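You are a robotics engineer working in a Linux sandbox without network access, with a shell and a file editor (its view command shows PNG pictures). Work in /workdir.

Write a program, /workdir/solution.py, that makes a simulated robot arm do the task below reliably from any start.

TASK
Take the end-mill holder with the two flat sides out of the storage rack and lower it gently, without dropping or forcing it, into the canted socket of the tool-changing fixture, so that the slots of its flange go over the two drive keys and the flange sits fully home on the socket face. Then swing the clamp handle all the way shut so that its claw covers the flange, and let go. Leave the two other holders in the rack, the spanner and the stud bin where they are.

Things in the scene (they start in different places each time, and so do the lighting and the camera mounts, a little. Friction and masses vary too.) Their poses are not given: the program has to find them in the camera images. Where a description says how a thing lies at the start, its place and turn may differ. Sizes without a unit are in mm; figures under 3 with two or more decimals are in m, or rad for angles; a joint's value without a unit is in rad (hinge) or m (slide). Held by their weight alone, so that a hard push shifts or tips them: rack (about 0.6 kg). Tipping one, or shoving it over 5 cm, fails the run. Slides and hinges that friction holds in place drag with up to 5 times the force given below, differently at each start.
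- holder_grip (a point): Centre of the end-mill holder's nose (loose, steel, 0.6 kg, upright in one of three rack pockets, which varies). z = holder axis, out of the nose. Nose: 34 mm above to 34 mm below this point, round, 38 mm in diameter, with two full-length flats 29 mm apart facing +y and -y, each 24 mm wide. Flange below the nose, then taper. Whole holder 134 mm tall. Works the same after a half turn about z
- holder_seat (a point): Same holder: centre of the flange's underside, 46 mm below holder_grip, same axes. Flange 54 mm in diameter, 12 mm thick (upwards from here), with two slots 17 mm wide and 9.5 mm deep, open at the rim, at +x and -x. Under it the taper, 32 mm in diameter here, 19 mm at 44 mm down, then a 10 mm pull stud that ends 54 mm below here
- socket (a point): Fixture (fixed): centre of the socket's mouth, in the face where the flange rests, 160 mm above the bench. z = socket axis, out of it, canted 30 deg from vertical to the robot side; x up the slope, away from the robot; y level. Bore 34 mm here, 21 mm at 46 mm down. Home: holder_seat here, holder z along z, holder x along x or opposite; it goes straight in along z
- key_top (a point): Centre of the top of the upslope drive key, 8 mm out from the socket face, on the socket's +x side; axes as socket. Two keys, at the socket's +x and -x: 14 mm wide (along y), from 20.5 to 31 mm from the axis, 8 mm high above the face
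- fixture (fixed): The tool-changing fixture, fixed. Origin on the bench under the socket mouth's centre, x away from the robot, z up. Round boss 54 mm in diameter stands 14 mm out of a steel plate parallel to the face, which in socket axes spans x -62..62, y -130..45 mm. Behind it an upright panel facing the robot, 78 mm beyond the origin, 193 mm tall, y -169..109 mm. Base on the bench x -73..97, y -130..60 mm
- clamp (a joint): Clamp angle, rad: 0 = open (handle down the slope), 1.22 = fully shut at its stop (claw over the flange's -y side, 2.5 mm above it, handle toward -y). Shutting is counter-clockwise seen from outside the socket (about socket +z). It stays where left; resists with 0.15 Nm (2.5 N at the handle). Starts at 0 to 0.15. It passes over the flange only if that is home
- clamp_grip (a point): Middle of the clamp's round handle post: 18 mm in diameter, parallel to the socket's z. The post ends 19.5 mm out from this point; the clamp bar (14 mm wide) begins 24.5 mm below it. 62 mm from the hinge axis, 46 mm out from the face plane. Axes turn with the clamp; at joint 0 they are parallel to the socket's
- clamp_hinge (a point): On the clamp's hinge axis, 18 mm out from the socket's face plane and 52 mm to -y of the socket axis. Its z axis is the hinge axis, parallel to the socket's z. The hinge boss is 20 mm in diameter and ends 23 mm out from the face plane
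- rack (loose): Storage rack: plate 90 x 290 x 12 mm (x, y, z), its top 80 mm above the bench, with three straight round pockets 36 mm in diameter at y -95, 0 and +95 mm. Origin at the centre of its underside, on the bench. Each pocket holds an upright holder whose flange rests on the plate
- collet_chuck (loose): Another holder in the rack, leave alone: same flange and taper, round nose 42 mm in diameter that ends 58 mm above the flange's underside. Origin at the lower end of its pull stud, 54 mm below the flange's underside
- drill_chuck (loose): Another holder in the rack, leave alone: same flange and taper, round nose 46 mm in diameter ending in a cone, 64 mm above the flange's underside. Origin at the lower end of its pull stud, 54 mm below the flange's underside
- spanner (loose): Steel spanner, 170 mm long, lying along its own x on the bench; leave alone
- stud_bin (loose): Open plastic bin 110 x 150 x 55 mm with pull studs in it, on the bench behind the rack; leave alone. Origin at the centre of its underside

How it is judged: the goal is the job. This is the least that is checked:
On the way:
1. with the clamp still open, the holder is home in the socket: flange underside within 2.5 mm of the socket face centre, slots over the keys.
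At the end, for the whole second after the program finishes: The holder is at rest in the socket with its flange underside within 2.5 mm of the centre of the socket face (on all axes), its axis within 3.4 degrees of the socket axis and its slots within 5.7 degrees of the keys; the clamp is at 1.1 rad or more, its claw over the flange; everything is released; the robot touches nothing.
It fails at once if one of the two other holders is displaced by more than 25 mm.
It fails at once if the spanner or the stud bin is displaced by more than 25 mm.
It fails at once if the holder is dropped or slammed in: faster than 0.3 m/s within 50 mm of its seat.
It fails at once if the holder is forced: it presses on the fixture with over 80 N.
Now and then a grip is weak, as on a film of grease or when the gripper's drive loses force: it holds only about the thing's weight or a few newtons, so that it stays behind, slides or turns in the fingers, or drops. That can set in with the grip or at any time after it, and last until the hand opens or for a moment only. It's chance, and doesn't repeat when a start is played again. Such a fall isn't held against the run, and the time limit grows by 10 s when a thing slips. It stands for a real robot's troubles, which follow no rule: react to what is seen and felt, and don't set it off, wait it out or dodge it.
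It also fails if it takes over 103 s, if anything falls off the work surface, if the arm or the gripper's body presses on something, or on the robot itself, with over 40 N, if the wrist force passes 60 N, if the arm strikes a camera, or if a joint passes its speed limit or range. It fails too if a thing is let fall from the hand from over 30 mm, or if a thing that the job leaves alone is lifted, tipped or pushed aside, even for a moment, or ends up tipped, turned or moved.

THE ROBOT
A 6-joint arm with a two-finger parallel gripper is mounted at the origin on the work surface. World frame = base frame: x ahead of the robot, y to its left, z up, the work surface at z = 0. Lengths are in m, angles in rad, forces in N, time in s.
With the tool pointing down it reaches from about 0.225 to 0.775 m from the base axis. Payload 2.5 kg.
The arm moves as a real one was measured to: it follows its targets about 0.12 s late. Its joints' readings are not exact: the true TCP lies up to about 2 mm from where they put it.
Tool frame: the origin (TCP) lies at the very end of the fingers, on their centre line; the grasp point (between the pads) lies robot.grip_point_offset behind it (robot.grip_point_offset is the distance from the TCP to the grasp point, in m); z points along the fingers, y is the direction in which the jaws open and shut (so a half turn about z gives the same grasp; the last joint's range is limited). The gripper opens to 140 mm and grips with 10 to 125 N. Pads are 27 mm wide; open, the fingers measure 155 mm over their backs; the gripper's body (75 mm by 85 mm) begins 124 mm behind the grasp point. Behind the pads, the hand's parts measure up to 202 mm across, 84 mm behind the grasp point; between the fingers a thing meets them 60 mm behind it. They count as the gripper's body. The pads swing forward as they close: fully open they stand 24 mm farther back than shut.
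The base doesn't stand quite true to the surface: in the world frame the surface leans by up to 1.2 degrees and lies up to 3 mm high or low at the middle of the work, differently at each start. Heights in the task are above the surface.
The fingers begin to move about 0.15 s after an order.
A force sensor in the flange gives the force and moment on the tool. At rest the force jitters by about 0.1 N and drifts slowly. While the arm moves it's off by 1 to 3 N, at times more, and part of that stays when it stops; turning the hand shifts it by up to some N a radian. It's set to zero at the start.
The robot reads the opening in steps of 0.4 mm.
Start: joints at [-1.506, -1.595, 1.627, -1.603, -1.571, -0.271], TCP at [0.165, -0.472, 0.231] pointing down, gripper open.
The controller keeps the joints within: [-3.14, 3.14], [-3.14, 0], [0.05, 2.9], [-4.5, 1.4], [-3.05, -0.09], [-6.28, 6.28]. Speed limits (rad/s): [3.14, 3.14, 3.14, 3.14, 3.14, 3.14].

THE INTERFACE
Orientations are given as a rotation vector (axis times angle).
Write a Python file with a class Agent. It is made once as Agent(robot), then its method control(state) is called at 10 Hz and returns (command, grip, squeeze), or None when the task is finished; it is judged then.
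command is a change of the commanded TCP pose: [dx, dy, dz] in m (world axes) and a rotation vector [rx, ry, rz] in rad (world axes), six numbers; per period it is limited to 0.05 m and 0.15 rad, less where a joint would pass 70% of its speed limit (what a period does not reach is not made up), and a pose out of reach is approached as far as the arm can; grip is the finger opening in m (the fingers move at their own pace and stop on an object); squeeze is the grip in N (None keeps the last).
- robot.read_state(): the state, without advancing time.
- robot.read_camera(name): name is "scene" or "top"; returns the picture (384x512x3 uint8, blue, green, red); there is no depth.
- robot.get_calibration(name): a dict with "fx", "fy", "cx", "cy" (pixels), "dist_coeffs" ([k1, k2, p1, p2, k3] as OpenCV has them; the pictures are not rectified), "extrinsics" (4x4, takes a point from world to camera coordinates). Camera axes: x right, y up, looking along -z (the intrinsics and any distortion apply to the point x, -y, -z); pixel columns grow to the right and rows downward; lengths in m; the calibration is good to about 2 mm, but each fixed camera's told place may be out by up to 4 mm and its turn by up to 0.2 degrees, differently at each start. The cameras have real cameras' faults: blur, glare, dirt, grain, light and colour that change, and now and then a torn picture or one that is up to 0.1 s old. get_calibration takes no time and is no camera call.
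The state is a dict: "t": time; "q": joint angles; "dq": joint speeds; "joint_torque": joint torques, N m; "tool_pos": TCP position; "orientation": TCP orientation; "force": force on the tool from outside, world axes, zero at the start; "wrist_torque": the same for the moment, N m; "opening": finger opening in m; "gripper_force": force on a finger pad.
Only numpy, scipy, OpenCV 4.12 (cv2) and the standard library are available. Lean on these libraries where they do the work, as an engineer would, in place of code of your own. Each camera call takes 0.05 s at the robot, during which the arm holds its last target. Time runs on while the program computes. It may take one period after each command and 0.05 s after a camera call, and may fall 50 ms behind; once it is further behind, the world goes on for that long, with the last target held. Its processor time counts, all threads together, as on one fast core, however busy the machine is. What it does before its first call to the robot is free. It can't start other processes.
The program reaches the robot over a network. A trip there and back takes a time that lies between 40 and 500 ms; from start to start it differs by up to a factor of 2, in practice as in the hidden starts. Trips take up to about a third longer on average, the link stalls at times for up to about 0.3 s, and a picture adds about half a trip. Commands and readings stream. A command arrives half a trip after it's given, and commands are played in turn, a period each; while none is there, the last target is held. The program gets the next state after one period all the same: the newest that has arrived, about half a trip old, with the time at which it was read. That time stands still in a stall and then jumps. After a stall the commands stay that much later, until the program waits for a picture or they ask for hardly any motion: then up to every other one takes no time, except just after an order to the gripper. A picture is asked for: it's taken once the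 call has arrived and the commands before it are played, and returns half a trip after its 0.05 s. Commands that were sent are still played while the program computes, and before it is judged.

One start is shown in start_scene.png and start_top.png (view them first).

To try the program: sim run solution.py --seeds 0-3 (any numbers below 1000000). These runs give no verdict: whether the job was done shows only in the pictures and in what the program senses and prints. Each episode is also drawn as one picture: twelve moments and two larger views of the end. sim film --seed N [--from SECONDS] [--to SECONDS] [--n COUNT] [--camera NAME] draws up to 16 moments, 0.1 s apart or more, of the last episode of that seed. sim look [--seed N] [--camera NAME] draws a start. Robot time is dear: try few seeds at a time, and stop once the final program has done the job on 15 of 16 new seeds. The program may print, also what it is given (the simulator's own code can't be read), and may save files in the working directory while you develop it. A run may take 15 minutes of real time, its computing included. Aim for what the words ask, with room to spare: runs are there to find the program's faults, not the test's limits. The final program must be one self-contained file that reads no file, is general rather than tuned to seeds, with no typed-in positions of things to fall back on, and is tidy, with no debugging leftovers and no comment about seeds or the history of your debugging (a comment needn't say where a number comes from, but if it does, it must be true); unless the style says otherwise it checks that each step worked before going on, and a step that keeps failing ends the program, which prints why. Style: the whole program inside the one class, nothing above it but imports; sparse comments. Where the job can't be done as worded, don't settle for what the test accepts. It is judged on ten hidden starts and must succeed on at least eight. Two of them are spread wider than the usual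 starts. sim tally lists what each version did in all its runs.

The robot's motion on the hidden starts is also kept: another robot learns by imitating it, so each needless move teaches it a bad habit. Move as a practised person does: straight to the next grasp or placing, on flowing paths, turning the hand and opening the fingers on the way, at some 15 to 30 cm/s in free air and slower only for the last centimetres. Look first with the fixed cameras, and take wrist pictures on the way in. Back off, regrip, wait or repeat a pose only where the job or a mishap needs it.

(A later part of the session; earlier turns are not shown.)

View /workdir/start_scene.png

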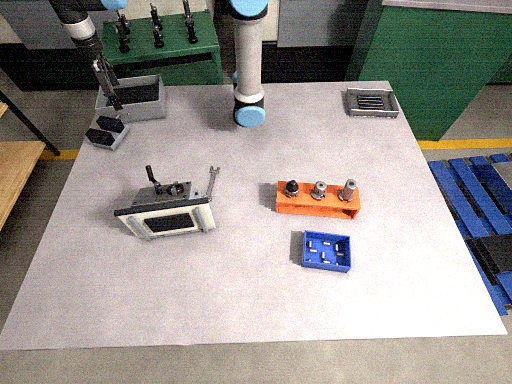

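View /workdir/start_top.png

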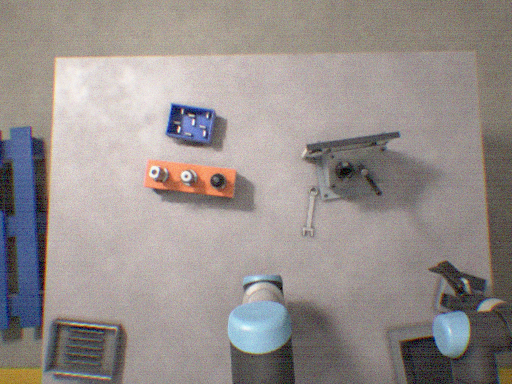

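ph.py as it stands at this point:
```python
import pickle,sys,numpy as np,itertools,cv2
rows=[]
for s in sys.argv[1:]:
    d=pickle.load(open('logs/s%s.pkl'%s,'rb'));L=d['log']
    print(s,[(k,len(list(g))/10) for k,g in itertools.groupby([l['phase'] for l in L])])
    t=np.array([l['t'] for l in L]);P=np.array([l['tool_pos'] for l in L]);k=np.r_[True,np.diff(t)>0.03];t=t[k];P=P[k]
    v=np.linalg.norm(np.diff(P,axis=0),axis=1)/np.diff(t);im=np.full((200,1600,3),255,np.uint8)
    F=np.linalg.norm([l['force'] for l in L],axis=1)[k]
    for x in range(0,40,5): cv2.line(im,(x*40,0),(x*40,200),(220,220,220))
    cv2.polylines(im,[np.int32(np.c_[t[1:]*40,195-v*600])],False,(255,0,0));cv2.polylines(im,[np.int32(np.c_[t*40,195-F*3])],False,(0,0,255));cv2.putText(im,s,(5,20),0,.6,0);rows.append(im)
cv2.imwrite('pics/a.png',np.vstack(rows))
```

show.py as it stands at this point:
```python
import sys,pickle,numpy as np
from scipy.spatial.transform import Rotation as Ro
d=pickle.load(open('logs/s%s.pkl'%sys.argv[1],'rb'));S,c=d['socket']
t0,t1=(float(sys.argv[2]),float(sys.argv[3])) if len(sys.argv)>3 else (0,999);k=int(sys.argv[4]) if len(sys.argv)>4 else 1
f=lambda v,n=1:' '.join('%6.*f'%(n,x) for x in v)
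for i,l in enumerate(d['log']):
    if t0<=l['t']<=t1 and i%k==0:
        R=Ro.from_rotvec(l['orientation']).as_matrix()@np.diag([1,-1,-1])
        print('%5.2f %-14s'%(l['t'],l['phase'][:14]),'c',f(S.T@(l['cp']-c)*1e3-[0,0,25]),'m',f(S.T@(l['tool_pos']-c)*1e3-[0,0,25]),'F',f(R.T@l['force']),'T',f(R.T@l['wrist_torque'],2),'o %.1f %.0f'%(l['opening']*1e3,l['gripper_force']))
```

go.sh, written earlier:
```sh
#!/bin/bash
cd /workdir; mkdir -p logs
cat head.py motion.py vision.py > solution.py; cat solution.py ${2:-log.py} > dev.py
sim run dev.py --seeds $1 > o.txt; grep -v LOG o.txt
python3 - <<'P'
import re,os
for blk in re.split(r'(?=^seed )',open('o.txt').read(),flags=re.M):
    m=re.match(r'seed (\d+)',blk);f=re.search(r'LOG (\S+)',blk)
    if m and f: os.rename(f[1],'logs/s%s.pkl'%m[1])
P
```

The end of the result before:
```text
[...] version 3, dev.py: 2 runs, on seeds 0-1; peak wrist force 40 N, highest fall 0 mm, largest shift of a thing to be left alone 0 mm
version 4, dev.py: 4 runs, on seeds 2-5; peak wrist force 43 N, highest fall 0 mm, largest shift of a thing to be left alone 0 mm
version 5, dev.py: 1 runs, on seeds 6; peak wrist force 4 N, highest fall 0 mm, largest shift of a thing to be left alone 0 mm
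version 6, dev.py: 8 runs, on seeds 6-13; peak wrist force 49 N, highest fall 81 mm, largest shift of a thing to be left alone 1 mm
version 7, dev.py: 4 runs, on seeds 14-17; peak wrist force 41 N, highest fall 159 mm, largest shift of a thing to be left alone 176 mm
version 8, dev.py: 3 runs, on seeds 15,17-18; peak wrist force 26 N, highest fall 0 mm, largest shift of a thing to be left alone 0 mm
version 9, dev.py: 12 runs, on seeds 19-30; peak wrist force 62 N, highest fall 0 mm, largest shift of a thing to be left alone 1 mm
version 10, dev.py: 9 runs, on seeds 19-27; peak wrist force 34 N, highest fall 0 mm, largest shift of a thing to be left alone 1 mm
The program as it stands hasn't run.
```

```bash
cd /workdir && sed -n 328,430p solution.py
```

```bash
cd /workdir && ./go.sh 24,26,28,29; python3 ph.py 24 26 28 29
```

```text
        return not (yield from self.until(done, self.stay(seconds)))

    def brake(self):
        while np.linalg.norm(self.velocity) > 0.02:
            yield self.rot, self.pos + 0.4 * self.velocity * self.DT
        yield from self.settle()

    def settle(self):
        yield from self.wait(lambda: np.linalg.norm(self.state["tool_pos"] - self.pos) < 0.003, 1.5)

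    def glide(self, points, rot, turning=(0.0, 1.0), blend=0.08, gentle=0.0, end_speed=0.0):
        """Flows through the points on rounded corners, slowly for the first `gentle` metres.

        The hand turns to `rot` between the two shares of the way given by `turning`.
        """
        corners = np.vstack([self.pos, *points])
        t = np.linspace(0, 1, 60)[:, None]
        pieces = [corners[0]]
        for before, corner, after in zip(corners, corners[1:], corners[2:]):
            a, b = (corner + leg * min(0.49, blend / max(np.linalg.norm(leg), 1e-6))
                    for leg in (before - corner, after - corner))
            pieces.append((1 - t) ** 2 * a + 2 * t * (1 - t) * corner + t**2 * b)
        dense = np.vstack([*pieces, corners[-1]])
        along = np.r_[0, np.cumsum(np.linalg.norm(np.diff(dense, axis=0), axis=1))]
        s, ds = np.linspace(0, max(along[-1], 1e-4), 150, retstep=True)
        path = np.column_stack([np.interp(s, along, c) for c in dense.T])
        share = np.interp(s / s[-1], turning, (0, 1))
        share = share**2 * (3 - 2 * share)
        slerp = Slerp([0, 1], Rotation.from_matrix([self.rot, rot]))

        # Time per metre needed for the hand's speed and turn, the base joint's turn and the bends
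        wrist = (path - slerp(share).apply([0, 0, 0.344]))[:, :2]
        arm = np.sqrt(np.maximum((wrist**2).sum(1) - 0.133**2, 0.05**2))
        pace = np.max([
            np.where(s < gentle, 1 / 0.07, 1 / 0.28),
            np.gradient(share, ds) * Rotation.from_matrix(rot @ self.rot.T).magnitude() / 1.0,
            np.linalg.norm(np.gradient(wrist, ds, axis=0), axis=1) / arm / 1.0,
            np.sqrt(np.linalg.norm(np.gradient(np.gradient(path, ds, axis=0), ds, axis=0), axis=1) / 1.0)], 0)
        limit = np.r_[0, 1 / pace[1:-1], end_speed]
        gap = s[:, None] - s
        speed = np.sqrt((limit**2 + 2 * np.where(gap > 0, 0.45, -0.3) * gap).min(1))
        times = np.r_[0, np.cumsum(2 * ds / (speed[1:] + speed[:-1]))]
        for now in np.linspace(0, times[-1], int(times[-1] / self.DT) + 2)[1:]:
            yield slerp(np.interp(now, times, share)).as_matrix(), np.array([np.interp(now, times, c) for c in path.T])

    # Edge models: rows of point, tangent and polarity (+1 brighter on the left, 0 unknown)

    @staticmethod
    def turn(angle):
        c, s = np.cos(angle), np.sin(angle)
        return np.array([[c, -s, 0.0], [s, c, 0.0], [0.0, 0.0, 1.0]])

    @staticmethod
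    def edge(corners, polarity=0, step=7):
        rows = []
        for a, b in itertools.pairwise(np.array(corners, float)):
            length = np.linalg.norm(b - a)
            n = max(int(length / step), 1)
            points = a + np.outer((np.arange(n) + 0.5) / n, b - a)
            rows.append(np.c_[points, np.tile([*(b - a) / length, polarity], (n, 1))])
        return np.vstack(rows)

    @staticmethod
    def arc(centre, radius, start=0, stop=360, n=12):
        a = np.radians(np.linspace(start, stop, n + 1))
        return np.array(centre) + radius * np.c_[np.cos(a), np.sin(a), 0 * a]

    @staticmethod
    def rectangle(x0, x1, y0, y1, z):
        return [(x0, y0, z), (x1, y0, z), (x1, y1, z), (x0, y1, z), (x0, y0, z)]

    def fixture_models(self):
        edge, arc, rectangle = self.edge, self.arc, self.rectangle

        def canted(corners, *args):
            return edge(np.array(corners) @ self.CANT.T + [0, 0, 160], *args)

        plate = canted([(62, 45, -14), (-62, 45, -14), (-62, -130, -14), (62, -130, -14)])
        bolts = [canted(arc((x, y, -12.5), 5, n=8), -1) for x, y in ((50, 34), (-50, 34), (50, -119))]
        top = [
            edge(rectangle(76, 95, -169, 109, 193)),  # cap of the panel
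            canted(arc((0, 0, -5), 26, 30, 150, 8), -1),  # boss
            canted(arc((0, 0, 0), 26, 210, 330, 8), -1),
            canted(arc((0, 0, 0), 17), -1),  # bore
            canted(arc((0, -52, 23), 10), 1),  # hinge
            canted(rectangle(20.5, 31, -7, 7, 8), 1, 4),  # key
            edge(arc((-59, 45, 12), 6, n=8), -1),  # bolt in the base
        ]
        scene = [
            edge(rectangle(77, 97.5, -169, 109, 193)),
            canted(arc((0, 0, -14), 26, -70, -20, 6), -1),
            canted(arc((0, 0, -14), 26, 20, 100, 6), -1),
            edge([(97, -95, 155), (97, 38, 155)], 1),  # dark box on the panel's back
            edge([(97, 38, 150), (97, 38, 60)], 1),
            edge([(97, 35, 51), (97, -101, 51)], 1),
            edge([(97, -101.5, 55), (97, -101.5, 130)], 1),
        ]
        return {"top": np.vstack([plate, *bolts, *top]), "scene": np.vstack([plate, *bolts, *scene])}

    def rack_model(self, camera, rot, pos):
        corners = np.array(list(itertools.product((-45, 45), (-145, 145), (0, 80))), float)
        pixels = np.float32(self.project(camera, corners @ rot.T * 1e-3 + pos))
        hull = cv2.convexHull(pixels, returnPoints=False, clockwise=True).ravel()
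```

```text
seed 24: ran (29.01 s, 1.8 s of it while the program computed)
  peaks (forces smoothed over 0.04 s; joint_speed as a share of its limit): {'wrist_N': 36.02, 'joint_speed': 0.46}
  printed:
    0.0 find_clamp 0.04
    0.0 survey (array([ 0.513, -0.088,  0.156]), array([0.404, 0.124, 0.078]))
    18.3 lower (True, array([ 0.5, -2.1, -1.5]), array([ 0.2, -2.2]))
    26.1 find_clamp 1.23
seed 26: ran (31.42 s, 1.93 s of it while the program computed)
  peaks (forces smoothed over 0.04 s; joint_speed as a share of its limit): {'wrist_N': 29.39, 'joint_speed': 0.53}
  printed:
    0.0 find_clamp 0.12
    0.0 survey (array([ 0.525, -0.08 ,  0.159]), array([0.373, 0.325, 0.076]))
    20.4 lower (True, array([ 3.5, -1. , -1.9]), array([ 3., -1.]))
    28.4 find_clamp 1.26
seed 28: ran (28.05 s, 2.09 s of it while the program computed)
  peaks (forces smoothed over 0.04 s; joint_speed as a share of its limit): {'wrist_N': 34.56, 'joint_speed': 0.39}
  printed:
    0.0 find_clamp 0.04
    0.0 survey (array([ 0.635, -0.098,  0.165]), array([0.369, 0.292, 0.081]))
    19.1 lower (True, array([ 1.5, -2.9, -1.9]), array([ 0.9, -2.9]))
    25.3 find_clamp 1.2
seed 29: ran (28.22 s, 1.77 s of it while the program computed)
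  peaks (forces smoothed over 0.04 s; joint_speed as a share of its limit): {'wrist_N': 22.5, 'joint_speed': 0.34}
  printed:
    0.0 find_clamp 0.02
    0.0 survey (array([ 0.538, -0.306,  0.164]), array([0.57 , 0.096, 0.077]))
    18.0 lower (True, array([3.7, 0.5, 2.5]), array([3.3, 0.6]))
    25.1 find_clamp 1.22
seed 24 drawn, picture: /workdir/pics/film_71_24.png
seed 26 drawn, picture: /workdir/pics/film_71_26.png
seed 28 drawn, picture: /workdir/pics/film_71_28.png
seed 29 drawn, picture: /workdir/pics/film_71_29.png
4 run
24 [('fetch/glide', 3.6), ('fetch/take_h', 0.8), ('fetch/until', 2.6), ('insert/g', 7.0), ('insert/releas', 0.7), ('shut_c/glide', 1.7), ('shut_c', 0.2), ('shut_c/swing', 4.0), ('shut_c', 0.2), ('shut_c/glide', 0.9), ('', 0.1)]
26 [('fetch/glide', 4.3), ('fetch/take_h', 0.8), ('fetch/until', 3.2), ('insert/g', 7.3), ('insert/releas', 0.8), ('shut_c/glide', 1.7), ('shut_c', 0.2), ('shut_c/swing', 4.2), ('shut_c', 0.2), ('shut_c/glide', 0.9), ('', 0.1)]
28 [('fetch/glide', 4.2), ('fetch/take_h', 0.8), ('fetch/until', 3.3), ('insert/g', 6.6), ('insert/releas', 0.7), ('shut_c/glide', 1.7), ('shut_c', 0.2), ('shut_c/swing', 2.5), ('shut_c', 0.2), ('shut_c/glide', 0.9), ('', 0.1)]
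29 [('fetch/glide', 3.8), ('fetch/take_h', 0.8), ('fetch/until', 3.3), ('insert/g', 5.5), ('insert/releas', 0.8), ('shut_c/glide', 1.7), ('shut_c', 0.2), ('shut_c/swing', 3.3), ('shut_c', 0.2), ('shut_c/glide', 0.9), ('', 0.1)]
```

View /workdir/pics/film_71_29.png

```bash
cd /workdir && python3 show.py 24 11 19.5 2; python3 show.py 29 14 19 1
```

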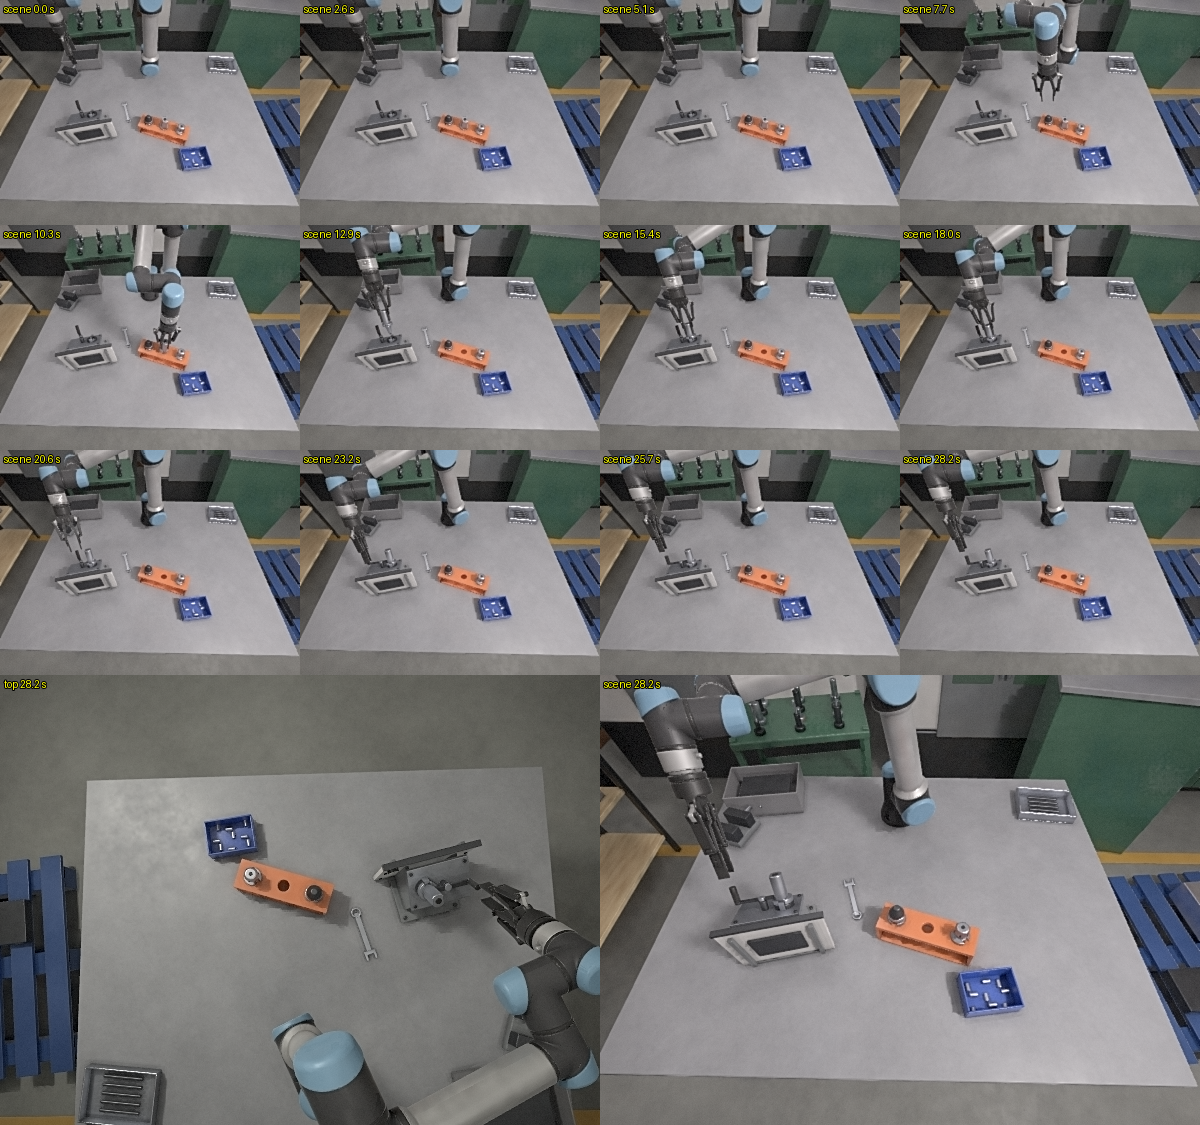

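```text
11.00 fetch/until    c    1.9    0.5   86.0 m  -18.3  121.7  103.4 F   -1.2   -0.3   -6.9 T  -0.18   1.00   0.02 o 28.3 45
11.19 fetch/until    c    2.0   -0.0   64.5 m  -12.2   82.5  103.7 F   -2.1   -1.6   -6.1 T  -0.13   1.53   0.04 o 28.3 45
11.37 insert/g       c    2.0   -0.0   53.0 m   -6.5   47.8  103.5 F   -3.9   -1.3   -6.2 T  -0.13   1.90   0.04 o 28.3 45
11.58 insert/g       c    2.0   -0.0   43.9 m   -0.5   11.3   95.9 F   -3.3   -2.6   -4.7 T  -0.28   2.01   0.05 o 28.3 45
11.79 insert/g       c    1.4   -0.0   36.4 m    1.1    0.5   74.5 F   -3.6   -3.4   -7.0 T  -0.10   2.03   0.07 o 28.3 45
11.99 insert/g       c   -0.6   -0.0   30.3 m    1.1    0.2   58.3 F   -3.7   -1.6   -6.2 T  -0.02   2.05   0.06 o 28.3 45
12.20 insert/g       c   -1.7   -0.0   25.4 m    1.2    0.2   47.7 F   -3.5   -1.6   -6.1 T  -0.02   2.05   0.06 o 28.3 45
12.40 insert/g       c   -2.4   -0.0   21.3 m    1.0    0.2   39.4 F   -3.6   -1.3   -5.7 T  -0.03   2.02   0.07 o 28.3 45
12.57 insert/g       c   -2.9   -0.0   18.0 m   -0.3    0.2   33.5 F   -3.0   -1.7   -6.1 T  -0.02   2.03   0.07 o 28.3 45
12.76 insert/g       c   -3.4   -0.0   15.3 m   -1.8    0.2   28.3 F   -3.2   -2.1   -6.1 T  -0.03   2.04   0.07 o 28.3 45
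12.91 insert/g       c   -3.5   -0.0   13.1 m   -2.5    0.2   24.7 F   -3.8   -1.6   -5.9 T  -0.03   2.04   0.06 o 28.3 45
13.12 insert/g       c   -3.5   -0.0   11.2 m   -3.3    0.2   20.4 F   -4.0   -1.7   -5.4 T  -0.02   2.05   0.07 o 28.3 45
13.38 insert/g       c   -1.5   -1.8    9.9 m   -3.5   -0.0   16.6 F   -0.6   -3.1   -4.4 T  -0.62   0.98   0.06 o 28.3 45
13.59 insert/g       c   -0.8   -2.1    9.5 m   -3.5   -0.2   14.2 F    0.3   -4.1   -4.0 T  -0.98   0.39   0.06 o 28.3 45
13.77 insert/g       c   -0.7   -2.2    9.2 m   -3.4   -0.3   12.5 F    1.7   -4.8   -3.6 T  -1.15   0.11   0.06 o 28.3 45
13.94 insert/g       c   -0.7   -2.2    8.9 m   -3.0   -0.7   10.9 F   -0.1   -3.0   -3.8 T  -0.64   0.82   0.05 o 28.3 45
14.15 insert/g       c   -0.6   -2.2    7.7 m   -2.0   -1.6    9.3 F   -3.1   -1.5   -5.6 T  -0.02   2.02   0.05 o 28.3 45
14.40 insert/g       c   -0.2   -2.2    6.9 m   -1.6   -1.9    8.8 F   -3.0   -0.8   -6.0 T  -0.02   2.03   0.04 o 28.3 45
14.60 insert/g       c   -0.0   -2.2    6.6 m   -1.5   -2.0    8.5 F   -3.0   -1.2   -6.0 T  -0.02   2.03   0.05 o 28.3 45
14.79 insert/g       c    0.1   -2.2    5.8 m   -1.5   -2.0    7.8 F   -3.3   -1.1   -6.0 T  -0.02   2.03   0.04 o 28.3 45
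14.96 insert/g       c    0.4   -2.2    5.0 m   -1.3   -2.0    6.9 F   -3.2   -1.4   -6.1 T  -0.01   2.03   0.05 o 28.3 45
15.18 insert/g       c    0.7   -2.2    4.4 m   -0.9   -1.9    6.3 F   -2.6   -1.1   -6.1 T  -0.02   2.02   0.04 o 28.3 45
15.33 insert/g       c    0.8   -2.2    4.1 m   -0.8   -2.0    6.0 F   -2.9   -1.2   -6.1 T  -0.02   2.03   0.04 o 28.3 45
15.57 insert/g       c    0.8   -2.2    3.5 m   -0.6   -1.9    5.1 F   -3.1   -1.2   -5.7 T  -0.02   2.04   0.05 o 28.3 45
15.78 insert/g       c    1.0   -2.2    2.9 m   -0.3   -2.0    4.1 F   -3.1   -1.5   -5.8 T  -0.02   2.04   0.06 o 28.3 45
15.99 insert/g       c    1.1   -2.2    2.5 m   -0.2   -1.9    3.7 F   -3.0   -1.8   -5.9 T  -0.02   2.04   0.07 o 28.3 45
16.17 insert/g       c    1.1   -2.2    2.2 m   -0.1   -1.9    3.4 F   -3.3   -2.0   -5.5 T  -0.02   2.05   0.07 o 28.3 45
16.40 insert/g       c    1.2   -2.2    1.5 m    0.1   -1.9    2.7 F   -3.6   -2.0   -6.0 T  -0.03   2.04   0.07 o 28.3 45
16.58 insert/g       c    1.2   -2.2    1.0 m    0.1   -1.9    2.2 F   -3.3   -2.1   -5.7 T  -0.02   2.03   0.07 o 28.3 45
16.79 insert/g       c    1.2   -2.2    0.7 m    0.2   -1.9    1.9 F   -3.5   -2.0   -5.8 T  -0.02   2.04   0.07 o 28.3 45
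16.99 insert/g       c    1.2   -2.2    0.2 m    0.3   -2.0    1.3 F   -3.4   -1.7   -5.8 T  -0.02   2.04   0.05 o 28.3 45
17.16 insert/g       c    1.2   -2.2   -0.4 m    0.3   -1.9    0.8 F   -3.3   -1.2   -5.9 T  -0.01   2.04   0.06 o 28.3 45
17.38 insert/g       c    1.2   -2.2   -0.9 m    0.3   -2.0    0.3 F   -3.8   -2.0   -6.0 T  -0.02   2.04   0.07 o 28.3 45
17.60 insert/g       c    1.2   -2.2   -1.2 m    0.3   -2.0    0.0 F   -3.8   -1.7   -6.1 T  -0.03   2.03   0.07 o 28.3 45
17.80 insert/g       c    1.2   -2.2   -1.8 m    0.3   -1.9   -0.6 F   -3.4   -1.4   -6.0 T  -0.02   2.04   0.06 o 28.3 45
17.98 insert/g       c    1.2   -2.2   -2.3 m    0.3   -2.0   -1.1 F   -3.2   -1.7   -6.0 T  -0.02   2.03   0.06 o 28.3 45
18.18 insert/g       c    1.2   -2.2   -2.6 m    0.4   -2.0   -1.4 F   -4.1   -1.1   -2.3 T   0.10   2.21   0.06 o 28.3 46
18.31 insert/releas  c    1.2   -2.2   -1.4 m    0.6   -2.1   -1.5 F   -5.0   -1.0    2.7 T   0.27   2.47   0.08 o 28.3 46
18.56 insert/releas  c    1.2   -2.2   -1.4 m    1.1   -2.4   -1.7 F   -7.6    0.4   16.7 T   0.85   3.29   0.11 o 28.3 48
18.80 insert/releas  c    1.2   -2.2   -1.4 m    1.3   -2.5   -1.8 F  -13.0    2.6   32.9 T   2.01   5.22   0.16 o 28.3 49
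19.00 insert/releas  c    1.2   -2.2   -1.4 m    1.0   -2.3   -1.5 F   -2.4   -2.4    1.0 T  -0.23   1.74   0.02 o 28.3 46
19.18 shut_c/glide   c    1.2   -2.2    6.9 m    1.2   -2.2   -1.4 F    0.4   -1.3   -0.5 T  -0.02   0.95   0.05 o 45.9 0
19.40 shut_c/glide   c    1.2   -2.2   32.0 m    1.1   -2.2   -1.5 F    0.5   -1.5   -0.6 T  -0.02   0.96   0.05 o 45.9 0
14.02 insert/g       c   -2.4    0.5   14.2 m   -1.6    0.2   26.4 F   -2.6    2.2   -2.1 T   0.01   0.69   0.03 o 28.7 44
14.12 insert/g       c   -1.4    0.5   13.1 m   -1.7    0.2   24.3 F   -1.3    1.6   -1.5 T   0.03  -0.08   0.01 o 28.7 44
14.19 insert/g       c   -0.4    0.4   12.1 m   -1.7    0.2   22.8 F    0.3    1.9   -0.7 T   0.04  -0.60   0.02 o 28.7 44
14.32 insert/g       c    0.6    0.4   11.2 m   -1.7    0.1   20.7 F    2.4    1.9   -0.2 T   0.05  -1.43   0.02 o 28.7 44
14.40 insert/g       c    1.6    0.3   10.4 m   -1.7    0.1   19.3 F    3.6    1.6    0.4 T   0.06  -1.81   0.02 o 28.7 44
14.47 insert/g       c    2.6    0.2   10.2 m   -1.7    0.1   18.4 F    3.7    1.7    0.5 T  -0.08  -1.95  -0.00 o 28.7 44
14.55 insert/g       c    3.1    0.4   10.0 m   -1.8    0.1   17.2 F    3.4    2.6    0.6 T   0.24  -1.90   0.02 o 28.7 44
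14.65 insert/g       c    2.9    0.4    9.8 m   -2.0    0.2   15.9 F    3.6    2.3    1.0 T   0.05  -1.97   0.03 o 28.3 44
14.80 insert/g       c    2.7    0.4    9.5 m   -1.3    0.5   14.0 F    1.2    1.8   -0.4 T  -0.06  -0.78   0.03 o 28.3 44
14.82 insert/g       c    2.6    0.5    9.4 m   -1.2    0.6   13.8 F    0.8    1.8   -0.7 T  -0.05  -0.63   0.03 o 28.3 44
14.92 insert/g       c    2.4    0.6    9.2 m   -0.6    0.6   12.6 F   -2.5    1.9   -2.0 T  -0.01   0.25   0.03 o 28.3 44
15.07 insert/g       c    2.5    0.6    8.9 m    0.2    0.6   10.9 F   -5.5    2.1   -2.6 T   0.00   1.66   0.03 o 28.3 44
15.16 insert/g       c    2.5    0.6    8.3 m    0.8    0.6   10.2 F   -6.0    1.8   -3.1 T   0.01   1.85   0.02 o 28.3 44
15.31 insert/g       c    2.6    0.6    7.7 m    2.1    0.6    9.7 F   -6.1    1.5   -3.1 T   0.00   1.81   0.02 o 28.3 44
15.38 insert/g       c    2.8    0.6    7.5 m    2.3    0.6    9.5 F   -6.2    1.9   -3.0 T   0.01   1.82   0.03 o 28.3 44
15.47 insert/g       c    2.8    0.6    7.3 m    2.2    0.6    9.3 F   -6.3    1.8   -3.2 T  -0.00   1.84   0.02 o 28.3 44
15.62 insert/g       c    2.9    0.6    6.9 m    1.9    0.8    8.9 F   -6.5    1.4   -3.2 T   0.01   1.84   0.02 o 28.3 44
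15.71 insert/g       c    3.1    0.6    6.7 m    1.8    0.8    8.6 F   -6.7    1.6   -2.9 T   0.01   1.84   0.02 o 28.3 44
15.82 insert/g       c    3.2    0.6    6.2 m    1.9    0.9    8.1 F   -6.3    1.5   -3.3 T   0.01   1.83   0.01 o 28.3 44
15.90 insert/g       c    3.3    0.6    5.8 m    1.9    0.9    7.8 F   -6.8    1.6   -2.8 T   0.01   1.84   0.02 o 28.3 44
16.00 insert/g       c    3.5    0.6    5.4 m    2.0    0.9    7.3 F   -6.5    1.5   -3.0 T   0.01   1.83   0.01 o 28.3 44
16.12 insert/g       c    3.6    0.6    5.1 m    2.1    0.9    7.0 F   -6.6    1.3   -2.8 T   0.01   1.83   0.02 o 28.3 44
16.15 insert/g       c    3.7    0.6    5.0 m    2.2    0.9    6.9 F   -6.4    1.3   -3.0 T   0.00   1.84   0.02 o 28.3 44
16.23 insert/g       c    3.7    0.6    4.8 m    2.2    0.9    6.7 F   -6.5    1.7   -3.0 T   0.00   1.84   0.02 o 28.3 44
16.41 insert/g       c    3.8    0.6    4.3 m    2.4    0.9    6.1 F   -6.6    1.9   -2.6 T  -0.00   1.83   0.03 o 28.3 44
16.52 insert/g       c    3.9    0.6    3.9 m    2.6    0.9    5.7 F   -5.9    2.7   -3.0 T  -0.00   1.84   0.03 o 28.3 44
16.62 insert/g       c    4.0    0.6    3.6 m    2.7    0.9    5.2 F   -6.0    1.9   -3.3 T  -0.00   1.85   0.02 o 28.3 44
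16.72 insert/g       c    4.0    0.6    3.4 m    2.8    0.9    5.0 F   -5.9    1.8   -3.0 T   0.01   1.85   0.02 o 28.3 44
16.82 insert/g       c    4.1    0.6    3.3 m    2.9    0.9    4.8 F   -5.8    1.7   -3.1 T   0.00   1.84   0.02 o 28.3 44
16.91 insert/g       c    4.1    0.6    3.2 m    3.0    0.9    4.6 F   -5.8    1.8   -2.8 T   0.01   1.84   0.02 o 28.3 44
17.00 insert/g       c    4.1    0.6    3.1 m    3.0    0.9    4.4 F   -5.5    2.1   -3.0 T   0.01   1.85   0.02 o 28.3 44
17.11 insert/g       c    4.2    0.6    2.9 m    3.1    0.9    4.1 F   -5.2    1.7   -3.1 T   0.01   1.85   0.01 o 28.3 44
17.21 insert/g       c    4.2    0.6    2.5 m    3.2    0.9    3.7 F   -5.4    1.8   -3.2 T   0.01   1.85   0.02 o 28.3 44
17.26 insert/g       c    4.3    0.6    2.3 m    3.2    0.9    3.5 F   -5.2    1.5   -3.1 T   0.01   1.85   0.01 o 28.3 44
17.36 insert/g       c    4.3    0.6    2.0 m    3.3    0.9    3.2 F   -5.2    1.7   -3.1 T   0.00   1.84   0.01 o 28.3 44
17.51 insert/g       c    4.3    0.6    1.7 m    3.4    0.9    2.9 F   -5.7    1.6   -2.9 T  -0.00   1.84   0.01 o 28.3 44
17.61 insert/g       c    4.3    0.6    1.6 m    3.5    0.9    2.8 F   -5.7    1.6   -2.8 T  -0.00   1.84   0.01 o 28.3 44
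17.68 insert/g       c    4.3    0.6    1.5 m    3.5    0.9    2.7 F   -5.8    1.7   -3.0 T   0.00   1.84   0.02 o 28.3 44
17.82 insert/g       c    4.3    0.6    1.4 m    3.6    0.8    2.6 F   -6.0    2.2    0.8 T   0.20   2.01   0.00 o 28.3 44
17.90 insert/g       c    4.3    0.6    2.5 m    3.6    0.7    2.5 F   -6.3    2.7    3.7 T   0.33   2.13  -0.01 o 28.3 44
17.99 insert/releas  c    4.3    0.6    2.5 m    3.8    0.5    2.5 F   -6.5    3.5    6.5 T   0.42   2.28  -0.02 o 28.3 45
18.05 insert/releas  c    4.3    0.6    2.5 m    3.8    0.5    2.5 F   -6.9    3.9    8.4 T   0.53   2.38  -0.02 o 28.3 45
18.15 insert/releas  c    4.3    0.6    2.5 m    4.0    0.3    2.4 F   -7.8    4.5   12.5 T   0.83   2.63  -0.02 o 28.3 45
18.27 insert/releas  c    4.3    0.6    2.5 m    4.0    0.2    2.3 F   -8.7    6.0   16.2 T   1.21   2.98  -0.02 o 28.3 45
18.43 insert/releas  c    4.3    0.6    2.5 m    4.0    0.2    2.3 F   -9.4    7.0   19.1 T   1.59   3.21  -0.01 o 28.3 46
18.52 insert/releas  c    4.3    0.6    2.5 m    4.1    0.2    2.3 F   -9.6    7.2   18.7 T   1.59   3.26   0.00 o 28.3 46
18.62 insert/releas  c    4.3    0.6    2.5 m    3.9    0.2    2.5 F   -7.7    1.6    5.1 T  -0.27   2.57   0.05 o 28.3 45
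18.71 insert/releas  c    4.3    0.6    2.5 m    3.8    0.3    2.6 F   -7.3    0.4    2.7 T  -0.53   2.34   0.04 o 28.3 45
18.79 shut_c/glide   c    4.3    0.6    4.7 m    4.3    0.5    2.5 F   -3.7    1.9    1.5 T   0.02   0.89   0.03 o 44.8 0
18.85 shut_c/glide   c    4.3    0.6   10.8 m    4.3    0.6    2.6 F   -3.7    1.9    1.7 T   0.02   0.90   0.02 o 45.9 0
18.94 shut_c/glide   c    4.3    0.6   21.1 m    4.3    0.6    2.6 F   -3.9    2.0    2.0 T   0.02   0.90   0.03 o 45.9 0
```

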